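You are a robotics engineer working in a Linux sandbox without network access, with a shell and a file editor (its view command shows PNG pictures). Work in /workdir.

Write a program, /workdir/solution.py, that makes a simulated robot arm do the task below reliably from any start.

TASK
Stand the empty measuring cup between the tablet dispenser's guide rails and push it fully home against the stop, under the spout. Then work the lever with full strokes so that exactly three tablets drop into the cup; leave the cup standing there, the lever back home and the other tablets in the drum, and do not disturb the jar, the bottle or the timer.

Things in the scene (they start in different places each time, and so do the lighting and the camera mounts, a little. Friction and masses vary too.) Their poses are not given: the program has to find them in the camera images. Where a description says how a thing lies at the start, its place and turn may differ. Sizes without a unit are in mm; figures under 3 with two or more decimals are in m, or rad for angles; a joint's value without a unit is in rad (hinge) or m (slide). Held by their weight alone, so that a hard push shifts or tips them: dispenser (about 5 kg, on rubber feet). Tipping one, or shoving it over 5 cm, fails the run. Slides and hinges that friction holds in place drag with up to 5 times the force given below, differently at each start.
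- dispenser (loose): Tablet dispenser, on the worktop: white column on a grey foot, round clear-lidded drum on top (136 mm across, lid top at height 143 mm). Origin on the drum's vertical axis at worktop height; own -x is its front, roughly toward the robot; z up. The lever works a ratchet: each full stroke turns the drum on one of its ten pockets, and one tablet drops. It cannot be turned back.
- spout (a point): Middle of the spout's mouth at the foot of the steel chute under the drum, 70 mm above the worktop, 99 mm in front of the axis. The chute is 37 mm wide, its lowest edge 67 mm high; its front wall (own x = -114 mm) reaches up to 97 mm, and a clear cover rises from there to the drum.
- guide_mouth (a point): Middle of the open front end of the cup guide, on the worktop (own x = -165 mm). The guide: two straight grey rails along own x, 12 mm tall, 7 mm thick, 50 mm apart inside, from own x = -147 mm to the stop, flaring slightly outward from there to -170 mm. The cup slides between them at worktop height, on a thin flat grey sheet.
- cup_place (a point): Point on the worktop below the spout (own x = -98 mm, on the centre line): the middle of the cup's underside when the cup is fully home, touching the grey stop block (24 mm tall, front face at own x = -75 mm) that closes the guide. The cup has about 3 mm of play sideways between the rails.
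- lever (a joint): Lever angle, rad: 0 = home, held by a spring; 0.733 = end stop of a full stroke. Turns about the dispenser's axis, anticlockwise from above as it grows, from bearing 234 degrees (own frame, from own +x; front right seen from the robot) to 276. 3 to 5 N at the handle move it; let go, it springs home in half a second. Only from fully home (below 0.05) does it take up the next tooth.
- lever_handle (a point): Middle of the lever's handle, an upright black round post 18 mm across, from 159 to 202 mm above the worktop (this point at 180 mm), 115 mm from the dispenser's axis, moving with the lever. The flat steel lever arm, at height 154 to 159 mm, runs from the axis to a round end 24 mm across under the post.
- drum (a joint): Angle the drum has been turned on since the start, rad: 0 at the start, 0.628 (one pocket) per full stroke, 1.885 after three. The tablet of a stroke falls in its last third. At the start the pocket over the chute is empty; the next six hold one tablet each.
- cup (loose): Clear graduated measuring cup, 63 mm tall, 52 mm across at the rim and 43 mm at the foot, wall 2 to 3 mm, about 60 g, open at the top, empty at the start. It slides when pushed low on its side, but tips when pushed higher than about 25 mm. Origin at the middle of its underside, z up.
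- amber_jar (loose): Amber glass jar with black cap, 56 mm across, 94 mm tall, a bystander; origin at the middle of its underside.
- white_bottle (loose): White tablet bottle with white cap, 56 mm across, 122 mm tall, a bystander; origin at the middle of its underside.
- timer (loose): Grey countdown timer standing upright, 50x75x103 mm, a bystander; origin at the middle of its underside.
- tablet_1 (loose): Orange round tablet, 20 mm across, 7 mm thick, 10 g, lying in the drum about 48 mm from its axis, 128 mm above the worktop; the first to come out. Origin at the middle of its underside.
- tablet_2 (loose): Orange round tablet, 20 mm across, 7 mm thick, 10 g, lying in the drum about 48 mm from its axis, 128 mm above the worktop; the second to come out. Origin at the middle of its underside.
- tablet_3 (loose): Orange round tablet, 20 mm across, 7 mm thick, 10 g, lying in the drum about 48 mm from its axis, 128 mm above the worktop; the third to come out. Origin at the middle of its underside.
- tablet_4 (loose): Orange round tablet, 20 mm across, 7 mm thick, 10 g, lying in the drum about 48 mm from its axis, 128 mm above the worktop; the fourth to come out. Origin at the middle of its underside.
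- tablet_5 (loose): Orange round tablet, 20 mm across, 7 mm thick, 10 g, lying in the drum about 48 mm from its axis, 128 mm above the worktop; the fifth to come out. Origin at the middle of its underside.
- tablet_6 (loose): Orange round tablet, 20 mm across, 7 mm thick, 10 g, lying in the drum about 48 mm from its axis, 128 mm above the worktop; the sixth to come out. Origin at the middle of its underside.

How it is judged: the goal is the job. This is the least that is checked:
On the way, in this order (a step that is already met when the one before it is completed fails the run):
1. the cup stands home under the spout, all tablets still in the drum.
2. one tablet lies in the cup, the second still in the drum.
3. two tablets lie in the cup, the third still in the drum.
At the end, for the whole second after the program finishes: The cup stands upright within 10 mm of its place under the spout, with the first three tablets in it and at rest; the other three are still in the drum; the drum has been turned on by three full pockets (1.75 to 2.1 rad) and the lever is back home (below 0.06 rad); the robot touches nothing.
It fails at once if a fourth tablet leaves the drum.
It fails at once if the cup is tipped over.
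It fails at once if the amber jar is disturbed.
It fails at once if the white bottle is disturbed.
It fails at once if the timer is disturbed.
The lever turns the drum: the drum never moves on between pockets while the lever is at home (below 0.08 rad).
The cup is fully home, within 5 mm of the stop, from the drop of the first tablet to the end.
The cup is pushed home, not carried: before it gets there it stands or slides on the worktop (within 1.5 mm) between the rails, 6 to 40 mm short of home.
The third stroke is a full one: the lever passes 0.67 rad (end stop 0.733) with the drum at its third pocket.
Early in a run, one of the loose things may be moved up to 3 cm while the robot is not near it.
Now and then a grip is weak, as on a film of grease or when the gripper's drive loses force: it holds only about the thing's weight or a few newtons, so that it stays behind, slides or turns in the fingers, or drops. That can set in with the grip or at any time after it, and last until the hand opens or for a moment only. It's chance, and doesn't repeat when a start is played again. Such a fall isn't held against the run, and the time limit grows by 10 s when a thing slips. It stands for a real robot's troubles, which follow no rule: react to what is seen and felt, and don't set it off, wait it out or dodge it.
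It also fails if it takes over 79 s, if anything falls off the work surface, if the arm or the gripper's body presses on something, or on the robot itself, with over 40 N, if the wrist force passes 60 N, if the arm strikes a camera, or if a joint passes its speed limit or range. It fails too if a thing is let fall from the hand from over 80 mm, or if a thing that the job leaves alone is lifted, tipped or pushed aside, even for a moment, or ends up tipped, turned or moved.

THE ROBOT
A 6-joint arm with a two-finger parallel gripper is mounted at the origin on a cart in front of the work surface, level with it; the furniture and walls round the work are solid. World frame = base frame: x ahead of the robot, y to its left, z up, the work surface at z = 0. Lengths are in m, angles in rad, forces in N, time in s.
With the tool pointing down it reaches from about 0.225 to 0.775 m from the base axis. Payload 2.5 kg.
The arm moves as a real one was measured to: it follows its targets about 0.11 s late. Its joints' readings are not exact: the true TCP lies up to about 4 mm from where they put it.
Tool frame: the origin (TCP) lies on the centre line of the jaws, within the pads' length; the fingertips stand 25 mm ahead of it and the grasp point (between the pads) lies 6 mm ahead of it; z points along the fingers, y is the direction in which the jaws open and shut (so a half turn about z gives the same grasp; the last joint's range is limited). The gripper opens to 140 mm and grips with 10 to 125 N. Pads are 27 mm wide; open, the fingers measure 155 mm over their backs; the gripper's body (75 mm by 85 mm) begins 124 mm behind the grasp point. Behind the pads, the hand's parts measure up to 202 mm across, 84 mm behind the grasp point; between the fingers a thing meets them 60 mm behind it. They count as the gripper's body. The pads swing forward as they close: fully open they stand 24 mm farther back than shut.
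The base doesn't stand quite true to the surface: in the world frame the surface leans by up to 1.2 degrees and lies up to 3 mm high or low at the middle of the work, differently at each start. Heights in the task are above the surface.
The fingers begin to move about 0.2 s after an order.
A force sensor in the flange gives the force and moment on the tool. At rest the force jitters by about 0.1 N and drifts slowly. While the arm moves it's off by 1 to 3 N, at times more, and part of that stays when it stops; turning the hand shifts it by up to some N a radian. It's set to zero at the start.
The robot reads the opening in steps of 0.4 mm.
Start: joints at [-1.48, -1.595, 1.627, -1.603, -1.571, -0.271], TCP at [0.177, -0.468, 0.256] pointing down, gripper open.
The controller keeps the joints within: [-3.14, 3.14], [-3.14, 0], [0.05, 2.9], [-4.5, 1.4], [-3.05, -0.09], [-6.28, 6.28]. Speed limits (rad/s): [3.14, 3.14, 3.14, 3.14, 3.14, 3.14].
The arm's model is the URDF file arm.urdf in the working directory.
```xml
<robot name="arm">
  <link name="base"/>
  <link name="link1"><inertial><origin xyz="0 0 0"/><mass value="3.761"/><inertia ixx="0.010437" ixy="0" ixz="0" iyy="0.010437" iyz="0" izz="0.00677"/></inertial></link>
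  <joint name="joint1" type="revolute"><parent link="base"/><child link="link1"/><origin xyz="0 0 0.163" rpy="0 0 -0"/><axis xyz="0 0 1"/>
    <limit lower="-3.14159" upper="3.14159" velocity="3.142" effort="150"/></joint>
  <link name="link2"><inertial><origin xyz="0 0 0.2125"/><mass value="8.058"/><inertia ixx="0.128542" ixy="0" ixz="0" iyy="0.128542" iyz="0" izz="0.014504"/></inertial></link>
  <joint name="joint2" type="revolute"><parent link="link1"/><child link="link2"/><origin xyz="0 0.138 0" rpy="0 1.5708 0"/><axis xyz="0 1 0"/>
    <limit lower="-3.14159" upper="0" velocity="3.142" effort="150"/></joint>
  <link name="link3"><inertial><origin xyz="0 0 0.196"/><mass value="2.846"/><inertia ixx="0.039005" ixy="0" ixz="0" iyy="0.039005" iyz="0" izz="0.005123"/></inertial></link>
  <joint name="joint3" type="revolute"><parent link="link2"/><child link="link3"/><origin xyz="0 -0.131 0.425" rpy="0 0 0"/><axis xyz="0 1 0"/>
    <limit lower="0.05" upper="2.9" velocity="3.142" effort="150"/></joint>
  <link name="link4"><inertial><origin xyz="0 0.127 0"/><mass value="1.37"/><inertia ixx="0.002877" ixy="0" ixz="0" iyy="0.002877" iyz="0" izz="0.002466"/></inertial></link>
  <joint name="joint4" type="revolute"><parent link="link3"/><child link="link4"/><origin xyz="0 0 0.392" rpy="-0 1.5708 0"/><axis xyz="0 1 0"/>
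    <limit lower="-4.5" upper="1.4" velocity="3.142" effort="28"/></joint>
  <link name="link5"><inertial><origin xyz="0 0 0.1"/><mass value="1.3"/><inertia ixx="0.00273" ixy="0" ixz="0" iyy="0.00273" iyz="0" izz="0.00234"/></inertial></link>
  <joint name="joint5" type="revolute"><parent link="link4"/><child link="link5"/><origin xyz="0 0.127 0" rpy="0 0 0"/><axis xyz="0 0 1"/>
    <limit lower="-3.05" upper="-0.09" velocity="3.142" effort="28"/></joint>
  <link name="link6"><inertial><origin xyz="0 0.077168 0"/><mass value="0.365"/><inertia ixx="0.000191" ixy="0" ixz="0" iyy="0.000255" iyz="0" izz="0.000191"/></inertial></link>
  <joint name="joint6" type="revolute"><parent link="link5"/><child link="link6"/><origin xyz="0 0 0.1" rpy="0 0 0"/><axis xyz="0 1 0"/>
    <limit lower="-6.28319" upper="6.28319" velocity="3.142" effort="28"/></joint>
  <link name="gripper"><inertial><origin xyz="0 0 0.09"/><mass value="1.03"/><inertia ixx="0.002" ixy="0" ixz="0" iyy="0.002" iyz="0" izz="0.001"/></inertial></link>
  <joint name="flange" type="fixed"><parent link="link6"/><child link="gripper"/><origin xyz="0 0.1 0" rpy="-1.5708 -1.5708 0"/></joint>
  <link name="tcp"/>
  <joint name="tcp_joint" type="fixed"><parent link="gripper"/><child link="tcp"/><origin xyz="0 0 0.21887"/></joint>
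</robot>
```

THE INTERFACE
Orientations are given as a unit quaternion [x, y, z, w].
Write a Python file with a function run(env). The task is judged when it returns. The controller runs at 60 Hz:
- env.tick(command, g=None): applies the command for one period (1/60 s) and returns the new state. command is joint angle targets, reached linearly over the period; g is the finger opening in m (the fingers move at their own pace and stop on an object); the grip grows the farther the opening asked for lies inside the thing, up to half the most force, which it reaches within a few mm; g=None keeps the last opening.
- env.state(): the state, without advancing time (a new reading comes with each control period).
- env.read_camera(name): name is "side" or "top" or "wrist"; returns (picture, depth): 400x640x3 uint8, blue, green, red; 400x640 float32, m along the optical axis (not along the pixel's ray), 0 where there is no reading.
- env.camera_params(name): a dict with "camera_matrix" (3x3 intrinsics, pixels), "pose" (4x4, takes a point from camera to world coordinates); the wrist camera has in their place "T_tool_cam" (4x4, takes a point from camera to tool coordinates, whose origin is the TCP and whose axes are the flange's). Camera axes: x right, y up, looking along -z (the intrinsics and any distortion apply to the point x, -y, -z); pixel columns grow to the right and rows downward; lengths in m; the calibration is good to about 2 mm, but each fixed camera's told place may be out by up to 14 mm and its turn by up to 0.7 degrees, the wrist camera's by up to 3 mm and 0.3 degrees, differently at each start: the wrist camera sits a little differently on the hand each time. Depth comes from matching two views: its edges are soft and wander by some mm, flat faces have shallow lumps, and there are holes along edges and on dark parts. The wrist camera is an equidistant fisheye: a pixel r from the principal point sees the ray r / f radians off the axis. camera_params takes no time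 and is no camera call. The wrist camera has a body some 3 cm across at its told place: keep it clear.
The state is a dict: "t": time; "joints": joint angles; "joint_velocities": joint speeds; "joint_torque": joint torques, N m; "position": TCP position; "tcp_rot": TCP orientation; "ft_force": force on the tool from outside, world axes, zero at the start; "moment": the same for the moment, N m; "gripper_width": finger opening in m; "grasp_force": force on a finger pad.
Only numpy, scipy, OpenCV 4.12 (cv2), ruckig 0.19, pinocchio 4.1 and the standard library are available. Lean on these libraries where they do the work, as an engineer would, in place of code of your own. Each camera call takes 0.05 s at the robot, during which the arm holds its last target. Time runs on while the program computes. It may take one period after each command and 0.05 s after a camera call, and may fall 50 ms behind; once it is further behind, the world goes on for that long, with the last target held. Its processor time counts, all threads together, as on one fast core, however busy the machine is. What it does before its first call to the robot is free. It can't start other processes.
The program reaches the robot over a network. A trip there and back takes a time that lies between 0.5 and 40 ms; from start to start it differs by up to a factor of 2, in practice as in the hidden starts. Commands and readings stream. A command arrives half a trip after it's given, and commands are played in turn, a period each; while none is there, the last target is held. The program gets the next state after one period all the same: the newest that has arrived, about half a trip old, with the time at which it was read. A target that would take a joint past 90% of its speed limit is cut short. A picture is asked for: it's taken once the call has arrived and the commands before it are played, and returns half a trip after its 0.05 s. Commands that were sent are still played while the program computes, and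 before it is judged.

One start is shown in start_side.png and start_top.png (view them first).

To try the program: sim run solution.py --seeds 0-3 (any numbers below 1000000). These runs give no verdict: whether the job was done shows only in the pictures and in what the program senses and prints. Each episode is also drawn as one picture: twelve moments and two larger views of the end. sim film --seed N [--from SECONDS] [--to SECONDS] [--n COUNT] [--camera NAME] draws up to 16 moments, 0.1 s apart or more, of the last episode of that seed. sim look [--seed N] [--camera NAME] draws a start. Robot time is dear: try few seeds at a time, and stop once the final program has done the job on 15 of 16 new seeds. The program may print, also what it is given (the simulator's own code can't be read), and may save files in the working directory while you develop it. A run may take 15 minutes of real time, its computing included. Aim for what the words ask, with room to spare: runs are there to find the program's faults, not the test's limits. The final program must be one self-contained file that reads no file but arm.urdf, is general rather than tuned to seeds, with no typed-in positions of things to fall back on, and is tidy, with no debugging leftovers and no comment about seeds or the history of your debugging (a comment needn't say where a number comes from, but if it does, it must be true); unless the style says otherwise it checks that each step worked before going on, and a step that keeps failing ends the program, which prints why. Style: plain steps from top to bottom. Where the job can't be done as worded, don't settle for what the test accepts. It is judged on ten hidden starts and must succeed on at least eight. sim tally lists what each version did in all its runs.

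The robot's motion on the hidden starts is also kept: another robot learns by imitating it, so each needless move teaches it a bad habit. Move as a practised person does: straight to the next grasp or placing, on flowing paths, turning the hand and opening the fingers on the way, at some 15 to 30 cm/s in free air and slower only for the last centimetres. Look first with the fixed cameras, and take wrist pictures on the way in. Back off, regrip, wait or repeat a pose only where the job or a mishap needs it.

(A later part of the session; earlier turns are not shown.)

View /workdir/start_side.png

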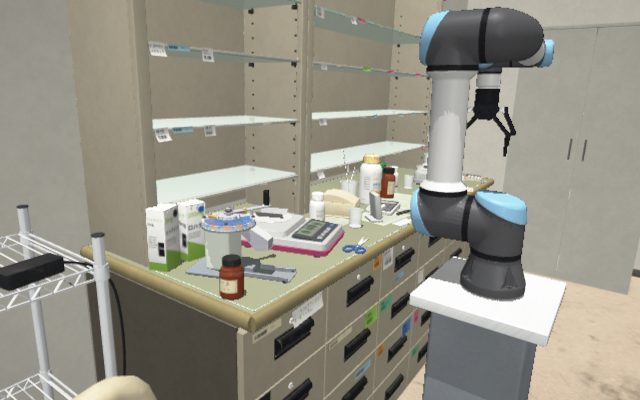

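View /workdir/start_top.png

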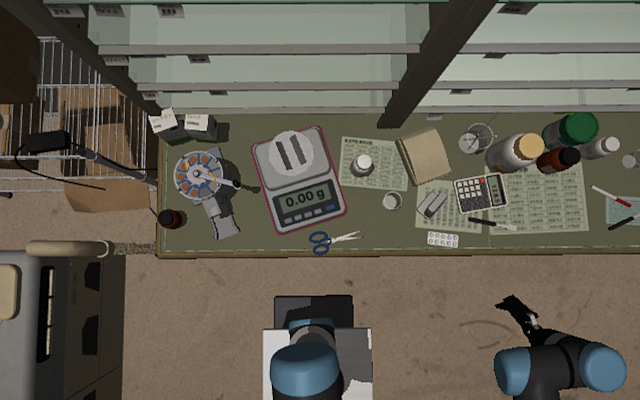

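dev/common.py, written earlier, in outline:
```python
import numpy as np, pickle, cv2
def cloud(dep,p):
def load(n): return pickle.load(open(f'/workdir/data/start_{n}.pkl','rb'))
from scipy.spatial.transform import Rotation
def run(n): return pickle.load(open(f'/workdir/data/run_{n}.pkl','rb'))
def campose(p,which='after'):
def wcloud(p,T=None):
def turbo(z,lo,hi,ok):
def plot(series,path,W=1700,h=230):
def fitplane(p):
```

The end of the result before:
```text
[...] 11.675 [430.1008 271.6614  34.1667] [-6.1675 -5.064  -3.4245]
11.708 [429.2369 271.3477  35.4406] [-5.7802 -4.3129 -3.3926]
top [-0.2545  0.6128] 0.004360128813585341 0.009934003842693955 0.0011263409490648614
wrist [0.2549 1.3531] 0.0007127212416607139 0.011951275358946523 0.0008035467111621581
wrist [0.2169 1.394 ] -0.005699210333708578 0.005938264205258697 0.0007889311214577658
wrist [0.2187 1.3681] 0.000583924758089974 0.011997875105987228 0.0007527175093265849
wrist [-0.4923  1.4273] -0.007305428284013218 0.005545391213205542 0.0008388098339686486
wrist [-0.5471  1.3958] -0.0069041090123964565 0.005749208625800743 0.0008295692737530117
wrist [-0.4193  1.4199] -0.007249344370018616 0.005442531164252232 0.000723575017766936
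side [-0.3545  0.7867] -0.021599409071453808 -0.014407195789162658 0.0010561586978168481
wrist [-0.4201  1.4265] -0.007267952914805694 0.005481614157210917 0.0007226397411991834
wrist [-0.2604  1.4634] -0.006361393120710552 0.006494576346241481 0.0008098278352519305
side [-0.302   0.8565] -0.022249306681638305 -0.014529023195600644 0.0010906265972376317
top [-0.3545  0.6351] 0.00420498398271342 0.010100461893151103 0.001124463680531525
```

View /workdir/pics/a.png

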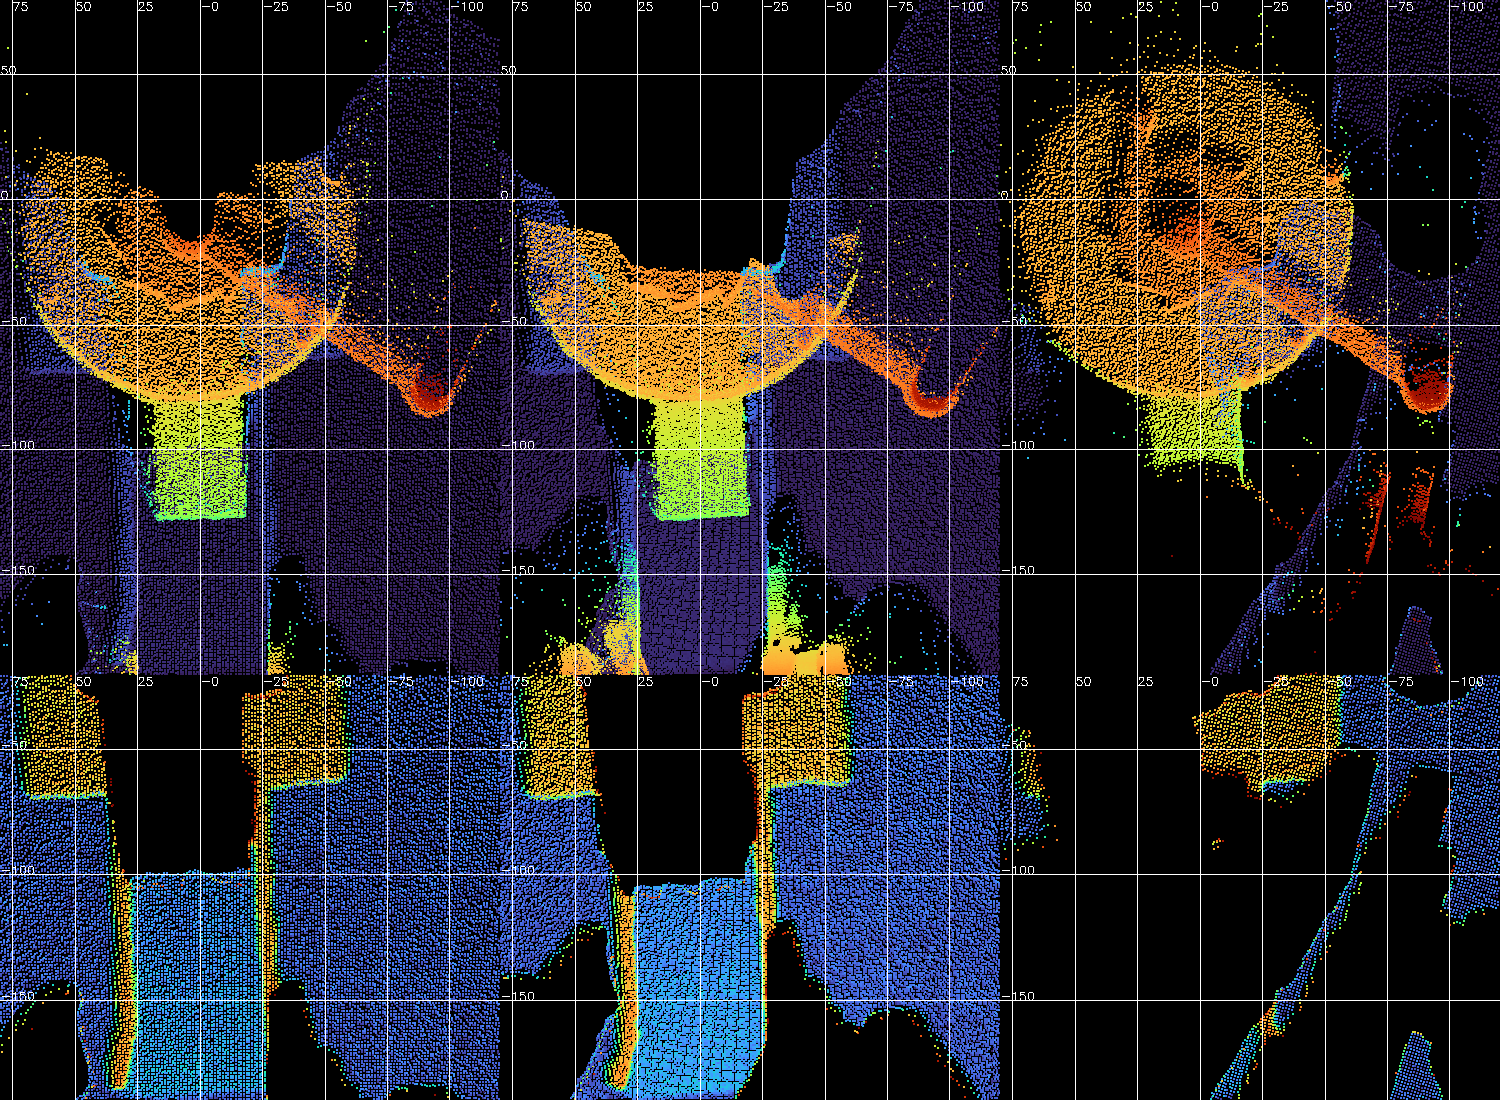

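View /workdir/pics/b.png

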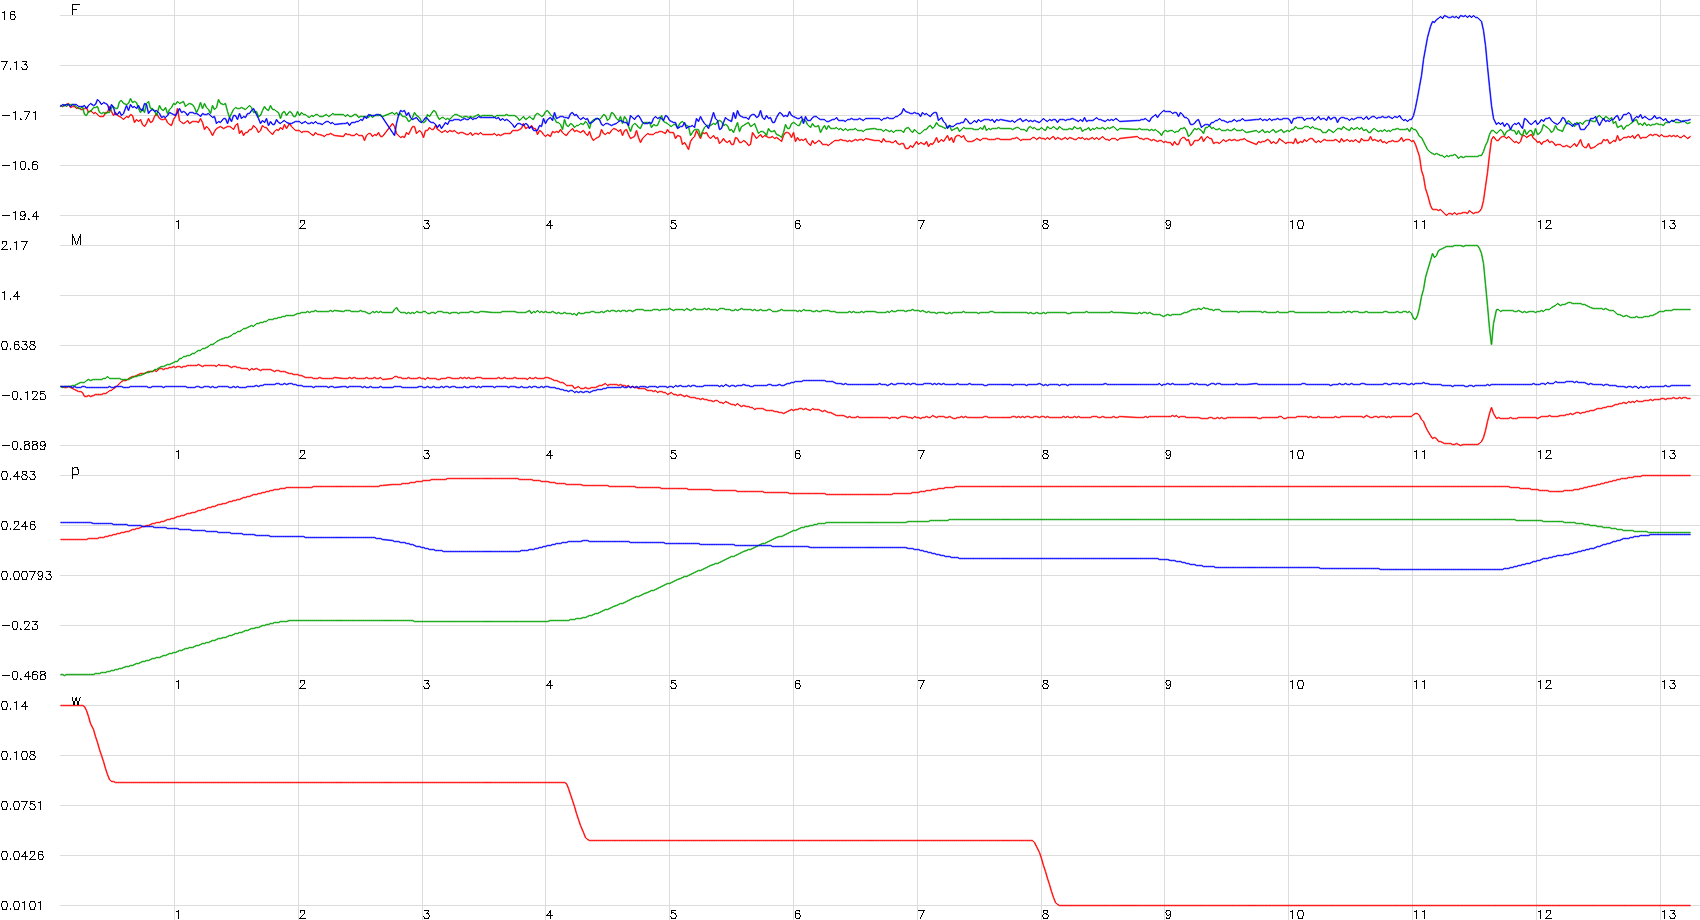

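```bash
cd /workdir/dev; cat > v6.py <<'E'
from common import *
r=run(0);o=[]
for p in r['pics']:
    if p['name']=='wrist' and p['i'] in (134,381,762):
        P=wcloud(p,p['par']['T_tool_cam']); g=cv2.morphologyEx(p['dep'],cv2.MORPH_GRADIENT,np.ones((3,3)))
        k=(p['dep']>0)&(P[...,2]<.035)&(abs(P[...,0])<.05)&(g<.01)&(abs(P[...,1])<.12);Q=P[k]
        print('w',p['after']['gripper_width'])
        for z in np.arange(.03,-.15,-.01):
            q=Q[abs(Q[:,2]-z)<.005]
            if len(q)>10: print(f'{z:.2f}',np.percentile(q[:,1],[1,99])*1000,np.percentile(q[:,0],99)*1000)
E
python3 v6.py
```

```text
w 0.08985900000000001
0.01 [-46.4389  49.1625] 12.0703080137195
-0.00 [-46.3008  50.1993] 12.339766142456414
-0.01 [-48.149   49.6072] 12.251668482098443
-0.02 [-47.1424  50.6988] 12.133874470993435
-0.03 [-48.6066  51.361 ] 11.922429979255119
-0.04 [-48.2886  49.2457] 12.241934711940717
-0.05 [-49.1961  52.8015] 15.354524625843474
-0.06 [-67.1287  71.6342] 16.831649317817796
-0.07 [-70.6982  73.7372] 11.120611540210115
-0.08 [-68.6314  72.6455] 11.043557444631256
-0.09 [-67.3695  69.7837] 11.03368615962524
-0.10 [-65.4381  69.6119] 11.056588393451428
-0.11 [-63.162   67.7842] 13.5330839384065
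-0.12 [-62.413   65.1885] 15.934082997487515
-0.13 [-59.7508  65.0539] 16.232057421268753
-0.14 [-60.7462  65.711 ] 18.501743725622273
w 0.052126000000000006
0.01 [-29.0261  30.7719] 12.564651774818755
-0.00 [-28.839   32.1996] 12.309430693859936
-0.01 [-28.9371  32.5883] 11.795134468936174
-0.02 [-28.9108  38.2057] 12.106549045217012
-0.03 [-28.8205  38.6955] 12.46177348200344
-0.04 [-28.2112  31.4117] 12.180723487967207
-0.05 [-42.3456  45.1315] 17.110981016306237
-0.06 [-53.3694  54.1548] 11.632227667540935
-0.07 [-52.475  56.937] 11.006241452069558
-0.08 [-48.9181  57.3509] 11.216948748412449
-0.09 [-52.6341  57.7223] 11.091068591617518
-0.10 [-54.2977  58.5034] 11.12526558502171
-0.11 [-55.0296  58.9027] 14.953913103431496
-0.12 [-55.0218  59.0104] 16.032097468865256
-0.13 [-57.3884  61.4754] 16.09042958405184
-0.14 [-57.974   65.0291] 18.410497308867004
w 0.010114000000000001
0.03 [-5.0955  8.222 ] 47.353507978568814
0.02 [-4.4744  8.4151] 49.98459468862965
0.01 [-6.3546 12.2859] 12.099984880037477
-0.00 [-8.2742 12.7473] 12.029554109917235
-0.01 [-8.95   13.5566] 12.14161443590881
-0.02 [-7.5302 17.5944] 12.14999739231204
-0.03 [-5.6308 16.539 ] 12.167831959498422
-0.04 [-8.5698 12.7159] 16.077419091330473
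-0.05 [-25.9526  25.2391] 17.116632892822985
-0.06 [-33.6969  36.2946] 11.367273220536829
-0.07 [-35.6567  40.2006] 10.851121243869107
-0.08 [-39.124   41.5301] 10.902545646875426
-0.09 [-40.8173  45.0635] 10.95949225757153
-0.10 [-43.0197  47.5231] 11.162198459684223
-0.11 [-46.4341  50.2481] 15.193634666681064
-0.12 [-48.6335  52.2043] 15.963639779706911
-0.13 [-54.5131  59.6224] 16.04503521559117
-0.14 [-55.9887  61.1392] 18.46469454246844
```

```bash
cd /workdir; cat > solution.py <<'E'
"""Stand the measuring cup in the dispenser's guide, push it home and dispense three tablets.

Lengths are in m. A hand pose is [x, y, z, heading, tilt]: the TCP in the world, the compass
direction the fingers lean towards, and their lean from straight down. The jaws stay level.
"""
from collections import deque

import cv2
import numpy as np
import pinocchio as pin
import ruckig
from scipy.optimize import least_squares
from scipy.spatial.transform import Rotation

cv2.setNumThreads(1)

# Robot
PERIOD = 1 / 60
EXPOSURE = 0.05
REACH = 0.775
TILT = np.radians(25)           # keeps the hand clear of the chute and the dispenser in view
FREE_SPEED = 0.28
TOUCH_SPEED = 0.008             # the arm is stiff and follows late, so contacts are made slowly
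PAD_HALF_WIDTH = 0.0135
TIP_AHEAD = 0.025
CUP_OPENING = 0.078
GRIP_OPENING = 0.049
PUSH_OPENING = 0.008            # the gap between the fingertips centres a round thing

# Cup
CUP_HEIGHT, RIM_RADIUS, FOOT_RADIUS, CUP_WALL = 0.063, 0.026, 0.0215, 0.0025
GRIP_HEIGHT = 0.050
PUSH_HEIGHT = 0.018

# Dispenser, in its own frame
DRUM_RADIUS = 0.068
CHUTE_FRONT, CHUTE_HALF_WIDTH = -0.114, 0.0185
RAIL_MIDDLE, RAIL_HEIGHT = 0.0285, 0.012
STAND_X, HOME_X = -0.152, -0.098
LEVER_HOME, LEVER_STROKE, LEVER_RADIUS = np.radians(234), 0.733, 0.115
HANDLE_RADIUS, HANDLE_HEIGHT = 0.009, 0.182
POCKET_RADIUS, POCKET_HEIGHT = 0.048, 0.135

CELL = 0.004
TRIES = 3


class StepFailed(Exception):
    """A step did not work and cannot be put right."""


def direction(angle):
    return np.array([np.cos(angle), np.sin(angle), 0.0])


def up(height):
    return np.array([0.0, 0.0, height])


def hand_axes(heading, tilt=TILT):
    return Rotation.from_euler("ZYX", [heading, -tilt, np.pi]).as_matrix()


def hand_pose(position, heading, back=0.0):
    """The pose with the TCP at `position`, or drawn `back` from there along the fingers."""
    return np.r_[position - back * hand_axes(heading)[:, 2], heading, TILT]


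def pushing_pose(point, heading, back=0.0):
    """The pose that puts the fingertips' leading edge at `point`."""
    return hand_pose(point - hand_axes(heading) @ [PAD_HALF_WIDTH, 0, TIP_AHEAD], heading, back)


def transform(frame, points):
    return points @ frame.rotation.T + frame.translation


def yaw_of(frame):
    return np.arctan2(frame.rotation[1, 0], frame.rotation[0, 0])


# ---------------------------------------------------------------- motion

class Arm:
    """Streams hand poses. Moves that overlap in time add up, which rounds the corners."""

    def __init__(self, env):
        self.model = pin.buildModelFromUrdf("arm.urdf")
        self.data = self.model.createData()
        self.tcp = self.model.getFrameId("tcp")
        self.env = env
        self.state = env.state()
        self.joints = np.array(self.state["joints"])
        self.forces = deque([self.state["ft_force"]], maxlen=24)
        self.opening = None
        self.clock = 0.0
        start = self.tool_frame(self.joints)
        self.hold(np.r_[start.translation, yaw_of(start), 0.0])

    def tool_frame(self, joints):
        pin.framesForwardKinematics(self.model, self.data, joints)
        return self.data.oMf[self.tcp].copy()

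    def hold(self, pose):
        self.moves = []
        self.origin = self.goal = self.pose = pose

    def follow(self, path, length, speed):
        """Start a move along path(s), s from 0 to 1, on top of those under way."""
        job = ruckig.InputParameter(1)
        job.current_position, job.target_position = [0.0], [1.0]
        job.max_velocity, job.max_acceleration, job.max_jerk = (
            [limit / max(length, 1e-4)] for limit in (speed, 0.8, 6.0))
        timing = ruckig.Trajectory(1)
        ruckig.Ruckig(1).calculate(job, timing)
        first = path(0.0)
        self.moves.append((self.clock, timing, lambda s: path(s) - first))
        self.goal = self.goal + path(1.0) - first

    def go(self, pose, speed=FREE_SPEED):
        """Start a straight move from the last goal to `pose`."""
        step = pose - self.goal
        length = max(np.linalg.norm(step[:3]), 0.2 * np.abs(step[3:]).max())
        self.follow(lambda s: s * step, length, speed)

    def time_left(self):
        return max((t + timing.duration - self.clock for t, timing, _ in self.moves), default=0.0)

    def tick(self):
        self.clock += PERIOD
        self.pose = self.origin
        for move in list(self.moves):
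            t, timing, path = move
            if self.clock - t < timing.duration:
                self.pose = self.pose + path(timing.at_time(self.clock - t)[0][0])
            else:
                self.pose, self.origin = self.pose + path(1.0), self.origin + path(1.0)
                self.moves.remove(move)
        wanted = pin.SE3(hand_axes(*self.pose[3:]), self.pose[:3])
        for _ in range(3):
            error = pin.log6(self.tool_frame(self.joints).actInv(wanted)).vector
            jacobian = pin.computeFrameJacobian(self.model, self.data, self.joints, self.tcp)
            self.joints = self.joints + np.linalg.solve(jacobian, error)
        self.state = self.env.tick(self.joints, self.opening)
        self.forces.append(self.state["ft_force"])

    def play(self, early=0.0, until=None):
        """Play the moves to `early` s before their end. True if `until()` cut them short."""
        while self.time_left() > early:
            self.tick()
            if until and until():
                return True
        return False

    def wait(self, seconds, until=None):
        for _ in range(round(seconds / PERIOD)):
            self.tick()
            if until and until():
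                return True
        return False

    def feel(self, along, rise, early=0.0):
        """Play the moves, but stop where the force against `along` suddenly rises by `rise` N."""
        def touched():
            against = -np.array(self.forces) @ along
            return against[-2:].mean() - np.median(against) > rise

        if not (self.play(early, touched) or (early == 0 and self.wait(0.15, touched))):
            return False
        self.hold(np.r_[self.state["position"], self.pose[3:]])
        return True

    def holds_cup(self):
        return abs(self.state["gripper_width"] - 2 * RIM_RADIUS) < 0.006 and self.state["grasp_force"] > 0.1


# ---------------------------------------------------------------- seeing

class Camera:
    def __init__(self, arm, name):
        self.arm, self.name = arm, name
        params = arm.env.camera_params(name)
        self.matrix = k = np.array(params["camera_matrix"])
        self.mount = pin.SE3(np.array(params["T_tool_cam" if name == "wrist" else "pose"]))
        row, column = np.mgrid[:400, :640]
        x, y = (column - k[0, 2]) / k[0, 0], (k[1, 2] - row) / k[1, 1]
        if name == "wrist":
            angle = np.hypot(x, y) + 1e-9
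            x, y = x * np.tan(angle) / angle, y * np.tan(angle) / angle
        self.rays = (np.dstack([x, y, -np.ones_like(x)]) @ self.mount.rotation.T).astype(np.float32)

    def look(self, near=(0.0, 0.0), radius=REACH):
        """Take a picture and keep what lies within `radius` of the world point `near`."""
        arm = self.arm
        before = arm.state
        picture, depth = arm.env.read_camera(self.name)
        after = arm.env.state()
        points = self.rays * depth[..., None] + self.mount.translation.astype(np.float32)
        valid = depth > 0
        carrier = pin.SE3.Identity()
        if self.name == "wrist":
            share = np.clip(1 - EXPOSURE / (after["t"] - before["t"]), 0, 1)
            carrier = arm.tool_frame((1 - share) * before["joints"] + share * after["joints"])
            x, y, z = np.abs(points[..., 0]), np.abs(points[..., 1]), points[..., 2]
            hand = valid & (z < TIP_AHEAD) & (x < 0.045) & (y < 0.11) & (
                (z < -0.045) | ((x < 0.016) & (np.abs(y - after["gripper_width"] / 2 - 0.005) < 0.006)))
            valid &= cv2.dilate(hand.astype(np.uint8), np.ones((9, 9), np.uint8)) == 0
        world = cv2.transform(points, carrier.homogeneous[:3])
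        valid &= (np.hypot(world[..., 0] - near[0], world[..., 1] - near[1]) < radius)
        valid &= (world[..., 2] > -0.04) & (world[..., 2] < 0.25)
        return View(world[valid].astype(float), picture, carrier * self.mount, self.matrix)


class View:
    """One picture. Its points are in the worktop's frame: z is the height above the worktop."""

    def __init__(self, world_points, picture, camera_frame, matrix):
        self.picture, self.camera_frame, self.matrix = picture, camera_frame, matrix
        low = world_points[world_points[:, 2] < 0.025][::5]
        if len(low) < 200:
            raise StepFailed("the worktop is not in view")
        terms = np.c_[low[:, :2], np.ones(len(low))]
        plane = np.array([0, 0, np.median(low[:, 2])])
        for tolerance in (0.012, 0.006, 0.003, 0.002):
            flat = np.abs(terms @ plane - low[:, 2]) < tolerance
            plane = np.linalg.lstsq(terms[flat], low[flat, 2], rcond=None)[0]
        lean = Rotation.from_rotvec([plane[1], -plane[0], 0]).as_matrix()
        self.worktop = pin.SE3(lean, up(plane[2]))
        self.points = transform(self.worktop.inverse(), world_points)

        self.corner = self.points[:, :2].min(axis=0)
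        cells = np.rint((self.points[:, :2] - self.corner) / CELL).astype(int)
        self.heights = np.full(cells.max(axis=0) + 1, np.nan, np.float32)
        np.fmax.at(self.heights, tuple(cells.T), self.points[:, 2].astype(np.float32))

    def between(self, low, high):
        return ((self.heights > low) & (self.heights < high)).astype(np.float32)

    def best(self, score):
        cell = np.unravel_index(score.argmax(), score.shape)
        return self.corner + CELL * np.array(cell), score[cell]

    def colours_at(self, world_points):
        """Hue, saturation and value of the wrist picture where it shows these points."""
        rays = transform(self.camera_frame.inverse(), world_points) * [1, -1, -1]
        pixels = cv2.fisheye.projectPoints(rays[None], np.zeros(3), np.zeros(3), self.matrix, np.zeros(4))[0]
        colours = cv2.remap(self.picture, pixels.astype(np.float32), None, cv2.INTER_LINEAR)
        return cv2.cvtColor(colours, cv2.COLOR_BGR2HSV)[0].T


def ring_mean(grid, inner, outer):
    """Mean of `grid` over the ring between two radii, round every cell."""
    n = int(outer / CELL)
    radius = CELL * np.hypot(*np.mgrid[-n:n + 1, -n:n + 1])
    ring = ((radius >= inner) & (radius <= outer)).astype(np.float32)
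    return cv2.filter2D(grid, -1, ring / ring.sum(), borderType=cv2.BORDER_CONSTANT)


def wall_radius(height):
    return FOOT_RADIUS + (RIM_RADIUS - FOOT_RADIUS) * height / CUP_HEIGHT


def find_cup(view):
    """World position of the standing cup's underside, or None: a hollow ring of the cup's size."""
    raised = view.between(0.015, 1)
    centre, score = view.best(ring_mean(view.between(0.015, 0.075), 0.019, 0.027)
                              - ring_mean(raised, 0, 0.012) - ring_mean(raised, 0.034, 0.042))
    if score < 0.3:
        return None
    p = view.points
    wall = p[(np.hypot(*(p[:, :2] - centre).T) < 0.034) & (p[:, 2] > 0.02) & (p[:, 2] < 0.07)]
    fit = least_squares(lambda c: np.hypot(*(wall[:, :2] - c).T) - wall_radius(wall[:, 2]) + CUP_WALL / 2,
                        centre, loss="soft_l1", f_scale=0.001)
    return view.worktop.act(np.r_[fit.x, 0])


def find_dispenser(view):
    """The dispenser's frame in the world, with its lever at home."""
    drum = view.between(0.125, 0.18)
    centre, score = view.best(ring_mean(drum - view.between(-1, 0.125), 0.04, DRUM_RADIUS)
                              - ring_mean(drum, DRUM_RADIUS + CELL, DRUM_RADIUS + 0.02))
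    if score < 0.15:
        raise StepFailed("the dispenser is not to be seen")
    p = view.points[np.hypot(*(view.points[:, :2] - centre).T) < 0.16]
    p = p[p[:, 2] > 0.6 * RAIL_HEIGHT]
    p = p[::max(1, len(p) // 12000)]
    height = p[:, 2]

    # The chute and the lever stick out from under and over the drum, and tell its turn.
    reach = np.hypot(*(p[:, :2] - centre).T)
    bearing = np.arctan2(*(p[:, :2] - centre).T[::-1])
    outside = (reach > DRUM_RADIUS + 0.008) & (reach < -CHUTE_FRONT)
    votes = np.r_[bearing[outside & (height > 0.09) & (height < 0.128)] - np.pi,
                  bearing[outside & (height > 0.145)] - LEVER_HOME]
    yaws = np.radians(np.arange(-70, 71, 2))
    yaw = yaws[np.exp((np.cos(votes - yaws[:, None]) - 1) / 0.15 ** 2).sum(axis=1).argmax()]

    def own(pose, points):
        return (points[:, :2] - pose[:2]) @ np.c_[direction(pose[2]), direction(pose[2] + np.pi / 2)][:2]

    handle = LEVER_RADIUS * direction(LEVER_HOME)[:2]
    pose = np.r_[centre, yaw]
    for slack in (0.010, 0.005):
        x, y = own(pose, p).T
        on_chute = (np.abs(y) < CHUTE_HALF_WIDTH + slack) & (x > CHUTE_FRONT - slack) & (x < -0.075)
        parts = [  # the points on each part, and how far they lie from where the part should be
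            ((height > 0.126) & (height < 0.139) & (np.abs(np.hypot(x, y) - DRUM_RADIUS) < slack),
             lambda q: np.hypot(*q.T) - DRUM_RADIUS),
            (on_chute & (height > 0.070) & (height < 0.094) & (x < CHUTE_FRONT + slack),
             lambda q: q[:, 0] - CHUTE_FRONT),
            (on_chute & (height > 0.094) & (height < 0.126),
             lambda q: np.full(len(q), np.percentile(q[:, 1], [5, 95]).mean())),
            ((height < 1.3 * RAIL_HEIGHT) & (np.abs(np.abs(y) - RAIL_MIDDLE) < slack) & (x > -0.147) & (x < -0.08),
             lambda q: np.abs(q[:, 1]) - RAIL_MIDDLE),
            ((height > 0.166) & (height < 0.196) & (np.hypot(x - handle[0], y - handle[1]) < HANDLE_RADIUS + slack),
             lambda q: np.hypot(*(q - handle).T) - HANDLE_RADIUS)]
        parts = [(p[on][np.linspace(0, on.sum() - 1, 100).astype(int)], miss) for on, miss in parts if on.sum() > 15]
        if len(parts) < 2:
            raise StepFailed("too little of the dispenser is in view")
        pose = least_squares(lambda g: np.concatenate([miss(own(g, q)) for q, miss in parts]), pose,
                             loss="soft_l1", f_scale=0.002, x_scale=[1, 1, 10], max_nfev=10).x
    return view.worktop * pin.SE3(pin.rpy.rpyToMatrix(0, 0, pose[2]), np.r_[pose[:2], 0])


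def count_tablets(view, dispenser):
    """How many of the drum's pockets show an orange tablet."""
    patch = np.mgrid[-2:3, -2:3, 0:1].reshape(3, -1).T * 0.002
    count = 0
    for pocket in range(1, 7):
        middle = POCKET_RADIUS * direction(np.pi - pocket * np.pi / 5) + up(POCKET_HEIGHT)
        hue, saturation, _ = view.colours_at(transform(dispenser, middle + patch))
        count += np.mean((hue < 16) & (saturation > 60)) > 0.4
    return count


# ---------------------------------------------------------------- planning

def obstacles(view, cup):
    """World points on everything but the cup that stands up from the worktop."""
    cells = np.argwhere(view.heights > 0.015)
    points = transform(view.worktop, np.c_[view.corner + CELL * cells, view.heights[tuple(cells.T)]])
    return points[np.hypot(*(points - cup)[:, :2].T) > RIM_RADIUS + 0.012]


def grasp_heading(view, cup, preferred):
    """The heading near the preferred one that gives the open hand room on its way to the cup."""
    points = obstacles(view, cup) - cup - up(GRIP_HEIGHT)
    points = points[np.hypot(*points[:, :2].T) < 0.16]
    half = CUP_OPENING / 2
    boxes = [(0.014, half + 0.009, TIP_AHEAD), (0.02, half + 0.032, -0.045), (0.043, 0.07, -0.115)]

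    def merit(heading):
        x, y, z = (points @ hand_axes(heading)).T
        room = min(np.linalg.norm(np.maximum([np.abs(x) - thick, np.abs(y) - wide, z - front], 0), axis=0)
                   .min(initial=0.025) for thick, wide, front in boxes)
        return room - 0.008 * abs(heading - preferred)

    return max(np.radians(np.arange(-80, 61, 5)), key=merit)


def carrying_height(view, cup, target):
    """World height for the cup's underside that clears all that stands between it and `target`."""
    points = obstacles(view, cup)
    way = (target - cup)[:2]
    share = np.clip((points - cup)[:, :2] @ way / (way @ way), 0, 1)
    aside = np.hypot(*((points - cup)[:, :2] - share[:, None] * way).T)
    return points[aside < RIM_RADIUS + 0.02, 2].max(initial=target[2] + 0.03) + 0.025


# ---------------------------------------------------------------- steps

def pick_up_cup(arm, wrist, view, cup):
    heading = grasp_heading(view, cup, np.arctan2(cup[1], cup[0]) / 2)
    arm.opening = CUP_OPENING
    arm.go(hand_pose(cup + up(GRIP_HEIGHT), heading, back=0.13))
    arm.play(early=0.25)

    view = wrist.look(cup, 0.18)
    cup = find_cup(view)
    if cup is None:
        raise StepFailed("the cup is not to be seen standing")
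    heading = grasp_heading(view, cup, heading)
    arm.go(hand_pose(cup + up(GRIP_HEIGHT), heading, back=0.12))
    arm.play(early=0.3)
    arm.go(hand_pose(cup + up(GRIP_HEIGHT), heading), 0.18)
    arm.play(early=0.05)
    for arm.opening in np.linspace(CUP_OPENING, GRIP_OPENING, 24):
        arm.tick()
    arm.wait(0.6, until=arm.holds_cup)
    arm.wait(0.1)
    print('cup', cup, heading, arm.state['gripper_width'], arm.state['grasp_force'])
    return cup


def stand_cup(arm, wrist, top, cup):
    view = top.look()
    dispenser = find_dispenser(view)
    print('top', dispenser.translation, yaw_of(dispenser))
    hover = dispenser.act(np.array([STAND_X - 0.03, 0, 0]))
    hover[2] = carrying_height(view, cup, hover)
    print('hover', hover)
    lifted = arm.goal.copy()
    lifted[2] = hover[2] + GRIP_HEIGHT
    arm.go(lifted)
    arm.play(early=0.35)
    arm.go(hand_pose(hover + up(GRIP_HEIGHT), yaw_of(dispenser)))
    arm.play(early=0.0)
    view = wrist.look(dispenser.act(np.array([-0.08, 0, 0])), 0.18)
    dispenser = find_dispenser(view)
    print('wrist', dispenser.translation, yaw_of(dispenser))

    def held_at(height):
        return hand_pose(dispenser.act(np.array([STAND_X, 0, height])) + up(GRIP_HEIGHT), yaw_of(dispenser))

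    arm.go(held_at(0.018), 0.15)
    arm.play(early=0.15)
    wrist.look(dispenser.act(np.array([-0.08, 0, 0])), 0.18)
    arm.go(held_at(0.004), 0.025)
    touched = arm.feel(up(-1), 4, early=0.1)
    if not touched:
        arm.go(held_at(-0.005), TOUCH_SPEED)
        touched = arm.feel(up(-1), 2.5)
    print('down', touched, arm.goal - held_at(0))
    return dispenser


def push_cup_home(arm, wrist, dispenser):
    heading = yaw_of(dispenser)

    def behind_cup(x):
        return pushing_pose(dispenser.act(np.array([x - wall_radius(PUSH_HEIGHT), 0, PUSH_HEIGHT])), heading)

    arm.opening = 0.066
    arm.wait(0.3)
    clear = behind_cup(STAND_X - 0.008)
    clear[2] += 0.008
    arm.go(clear, 0.15)
    arm.play(early=0.1)
    arm.opening = PUSH_OPENING
    arm.go(behind_cup(STAND_X - 0.008))
    arm.wait(0.6, until=lambda: arm.state["gripper_width"] < 0.02)
    arm.go(behind_cup(HOME_X - 0.006), 0.05)
    touched = arm.feel(direction(heading), 4, early=0.12)
    if not touched:
        arm.go(behind_cup(HOME_X + 0.008), TOUCH_SPEED)
        touched = arm.feel(direction(heading), 2)
    print('home', touched, (arm.goal - behind_cup(HOME_X))[:3] @ direction(heading))


def dispense(arm, wrist, dispenser):
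    heading = yaw_of(dispenser) + LEVER_HOME + LEVER_STROKE / 2 - 1.5 * np.pi

    def at_lever(angle):
        handle = dispenser.act(LEVER_RADIUS * direction(LEVER_HOME + angle) + up(HANDLE_HEIGHT))
        return pushing_pose(handle - np.sqrt(HANDLE_RADIUS ** 2 - PUSH_OPENING ** 2 / 4) * direction(heading), heading)

    def swing(start, end, speed):
        arm.follow(lambda s: at_lever(start + s * (end - start)), abs(end - start) * LEVER_RADIUS, speed)

    def tangent(angle):
        return direction(yaw_of(dispenser) + LEVER_HOME + angle + np.pi / 2)

    arm.go(hand_pose(arm.goal[:3], arm.goal[3], back=0.09))
    arm.play(early=0.3)
    wrist.look(dispenser.act(np.array([-0.08, 0, 0])), 0.18)
    arm.go(at_lever(-0.2))
    arm.play(early=0.1)
    view = wrist.look(dispenser.translation, 0.2)
    print('tablets', count_tablets(view, dispenser))
    angle, stop = -0.2, LEVER_STROKE - 0.03
    for stroke in range(3):
        swing(angle, stop - 0.02, 0.1)
        arm.play(early=0.1)
        swing(stop - 0.02, LEVER_STROKE + 0.08, TOUCH_SPEED)
        touched = arm.feel(tangent(LEVER_STROKE), 3)
        stop = LEVER_STROKE + (arm.goal - at_lever(LEVER_STROKE))[:3] @ tangent(LEVER_STROKE) / LEVER_RADIUS
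        angle = stop - LEVER_STROKE - 0.06
        swing(stop, angle, 0.15)
        arm.play()
        view = wrist.look(dispenser.translation, 0.2)
        print('stroke', touched, stop, count_tablets(view, dispenser))
    arm.go(hand_pose(arm.goal[:3], heading, back=0.06))
    arm.play()
    wrist.look(dispenser.translation, 0.2)
    arm.env.read_camera('side')


def run(env):
    arm = Arm(env)
    top, wrist = Camera(arm, "top"), Camera(arm, "wrist")
    try:
        view = top.look()
        cup = find_cup(view)
        cup = pick_up_cup(arm, wrist, view, cup)
        dispenser = stand_cup(arm, wrist, top, cup)
        push_cup_home(arm, wrist, dispenser)
        dispense(arm, wrist, dispenser)
    except StepFailed as reason:
        print("Stopped:", reason)
E
cat > dev/off.py <<'E'
import sys,os,time; sys.path.insert(0,'/workdir'); sys.dont_write_bytecode=True
from common import *
os.chdir('/workdir'); import solution as S
class Fake:
    def __init__(s,p): s.p=p; s.st=p['before']
    def state(s): return s.st
    def camera_params(s,n): return s.p['par']
    def read_camera(s,n): s.st=s.p['after']; return s.p['im'],s.p['dep']
def view(p,*a):
    arm=S.Arm(Fake(p)); c=S.Camera(arm,p['name']); t=time.process_time(); v=c.look(*a); v.ms=(time.process_time()-t)*1e3; v.arm=arm; return v
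def startpic(n,k='top'):
    d=load(n); return dict(name='top',im=d[k][0],dep=d[k][1],par=d['top_p'],before=d['state'],after=d['state'])
def T(f,*a):
    t=time.process_time(); r=f(*a); print(f'[{f.__name__} {(time.process_time()-t)*1e3:.0f}ms]',end=' '); return r
E
cat > dev/t1.py <<'E'
from off import *
for n in range(8):
  for k in('top','top2'):
    v=view(startpic(n,k)); c=T(S.find_cup,v); d=T(S.find_dispenser,v); h=T(S.grasp_heading,v,c,-.2)
    print(n,round(v.ms),c,d.translation,np.degrees([S.yaw_of(d),h]),S.carrying_height(v,c,d.act(np.array([-.18,0,0]))))
r=run(0)
for p in r['pics']:
    if p['name']!='wrist': continue
    if p['i']<200: v=view(p,(.5,-.22),.18); print(v.ms,T(S.find_cup,v))
    else:
        v=view(p,(.5,.3),.18); d=T(S.find_dispenser,v); print(v.ms,d.translation,np.degrees(S.yaw_of(d)),d.act(np.array([-.152,0,0])),S.count_tablets(v,d))
E
cd dev; python3 t1.py
```

```text
[find_cup 19ms] [find_dispenser 31ms] [grasp_heading 4ms] 0 24 [ 0.5063 -0.2169  0.0041] [0.585  0.3295 0.0097] [ 23.449 -60.   ] 0.09226432357015285
[find_cup 15ms] [find_dispenser 28ms] [grasp_heading 4ms] 0 18 [ 0.5054 -0.2172  0.0042] [0.5863 0.3251 0.0099] [ 21.3555 -45.    ] 0.09293422442624641
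[find_cup 11ms] [find_dispenser 21ms] [grasp_heading 3ms] 1 13 [ 0.4547 -0.1305 -0.0019] [ 0.546   0.3541 -0.    ] [22.7512 25.    ] 0.08307974588407041
[find_cup 10ms] [find_dispenser 25ms] [grasp_heading 3ms] 1 13 [ 0.4563 -0.1307 -0.0018] [ 0.5451  0.3559 -0.0001] [23.6799 30.    ] 0.08218506207742093
[find_cup 16ms] [find_dispenser 35ms] [grasp_heading 3ms] 2 17 [ 0.5894 -0.1657  0.0062] [0.5801 0.3176 0.014 ] [ 16.5861 -70.    ] 0.10039922031115764
[find_cup 20ms] [find_dispenser 37ms] [grasp_heading 6ms] 2 22 [ 0.5889 -0.1633  0.0063] [0.5808 0.3156 0.014 ] [ 15.7507 -60.    ] 0.09908665054093183
[find_cup 18ms] [find_dispenser 36ms] [grasp_heading 4ms] 3 21 [ 0.5265 -0.2423  0.0002] [ 0.5617  0.2893 -0.0008] [26.2803 20.    ] 0.08751726261035114
[find_cup 15ms] [find_dispenser 34ms] [grasp_heading 5ms] 3 19 [ 0.527  -0.2402  0.0003] [ 0.5622  0.2899 -0.0008] [25.598  0.   ] 0.08480032442601797
[find_cup 18ms] [find_dispenser 44ms] [grasp_heading 5ms] 4 22 [ 0.4692 -0.1773 -0.0089] [ 0.5623  0.345  -0.0118] [ 23.2481 -10.    ] 0.07511813385451135
[find_cup 17ms] [find_dispenser 42ms] [grasp_heading 5ms] 4 21 [ 0.4685 -0.1777 -0.009 ] [ 0.5626  0.3463 -0.0116] [ 24.0534 -10.    ] 0.07364366173461606
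[find_cup 12ms] [find_dispenser 25ms] [grasp_heading 4ms] 5 20 [ 0.57   -0.2296 -0.0119] [ 0.6019  0.3191 -0.0034] [ 16.7735 -50.    ] 0.08208037994954234
[find_cup 13ms] [find_dispenser 22ms] [grasp_heading 3ms] 5 17 [ 0.5696 -0.2298 -0.0117] [ 0.61    0.3174 -0.0033] [ 13.9738 -50.    ] 0.0853042599998009
[find_cup 14ms] [find_dispenser 36ms] [grasp_heading 4ms] 6 15 [ 0.5081 -0.1925  0.0049] [0.5846 0.2943 0.0021] [ 13.9097 -10.    ] 0.09200013842172139
[find_cup 12ms] [find_dispenser 34ms] [grasp_heading 4ms] 6 17 [ 0.5079 -0.1917  0.0046] [0.5852 0.292  0.002 ] [ 11.3652 -35.    ] 0.09034041219165206
[find_cup 14ms] [find_dispenser 38ms] [grasp_heading 4ms] 7 20 [ 0.5078 -0.198  -0.0041] [0.5721 0.2988 0.0048] [  9.7204 -35.    ] 0.08168241246526724
[find_cup 15ms] [find_dispenser 32ms] [grasp_heading 4ms] 7 18 [ 0.5085 -0.1993 -0.0039] [0.5728 0.2994 0.0051] [9.5678 0.    ] 0.0830907675774944
[find_cup 8ms] 24.54548900000031 [ 0.501  -0.2118  0.0009]
[find_cup 8ms] 22.045219999999865 [ 0.5009 -0.212   0.0005]
[find_cup 11ms] 27.1964950000001 [ 0.5007 -0.2125  0.0007]
[find_dispenser 30ms] 26.158692000000094 [0.568  0.3281 0.0058] 22.321482675517544 [0.4274 0.2704 0.0055] 3
[find_dispenser 35ms] 28.587568999999924 [0.5682 0.3277 0.0059] 22.434634771757963 [0.4277 0.2697 0.0057] 2
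[find_dispenser 32ms] 27.6852110000001 [0.5682 0.3281 0.0059] 22.342554082931343 [0.4276 0.2703 0.0055] 2
Traceback (most recent call last):
  File "/workdir/dev/t1.py", line 11, in <module>
    v=view(p,(.5,.3),.18); d=T(S.find_dispenser,v); print(v.ms,d.translation,np.degrees(S.yaw_of(d)),d.act(np.array([-.152,0,0])),S.count_tablets(v,d))
                             ~^^^^^^^^^^^^^^^^^^^^
  File "/workdir/dev/off.py", line 14, in T
    t=time.process_time(); r=f(*a); print(f'[{f.__name__} {(time.process_time()-t)*1e3:.0f}ms]',end=' '); return r
                             ~^^^^
  File "/workdir/solution.py", line 283, in find_dispenser
    raise StepFailed("the dispenser is not to be seen")
solution.StepFailed: the dispenser is not to be seen
```

```bash
cd /workdir/dev; cat > t2.py <<'E'
from off import *
o=[]
def show(v,c):
    H=v.heights; i,j=np.rint((c[:2]-v.corner)/S.CELL).astype(int); H=np.pad(H,50,constant_values=np.nan)[i+10:i+90,j+10:j+90][::-1,::-1]
    return cv2.resize(turbo(np.nan_to_num(H),-.005,.13,~np.isnan(H)),None,fx=5,fy=5,interpolation=0)
for n in (0,2,5,7):
    v=view(startpic(n)); c=S.find_cup(v); o.append(show(v,c))
r=run(0);o2=[]
for p in r['pics'][1:5]:
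    c=np.array([.5,-.21]) if p['i']<200 else np.array([.5,.3])
    v=view(p,c,.18); o2.append(show(v,c))
cv2.imwrite('../pics/a.png',np.vstack([np.hstack(o),np.hstack(o2)]))
E
python3 t2.py
```

View /workdir/pics/a.png

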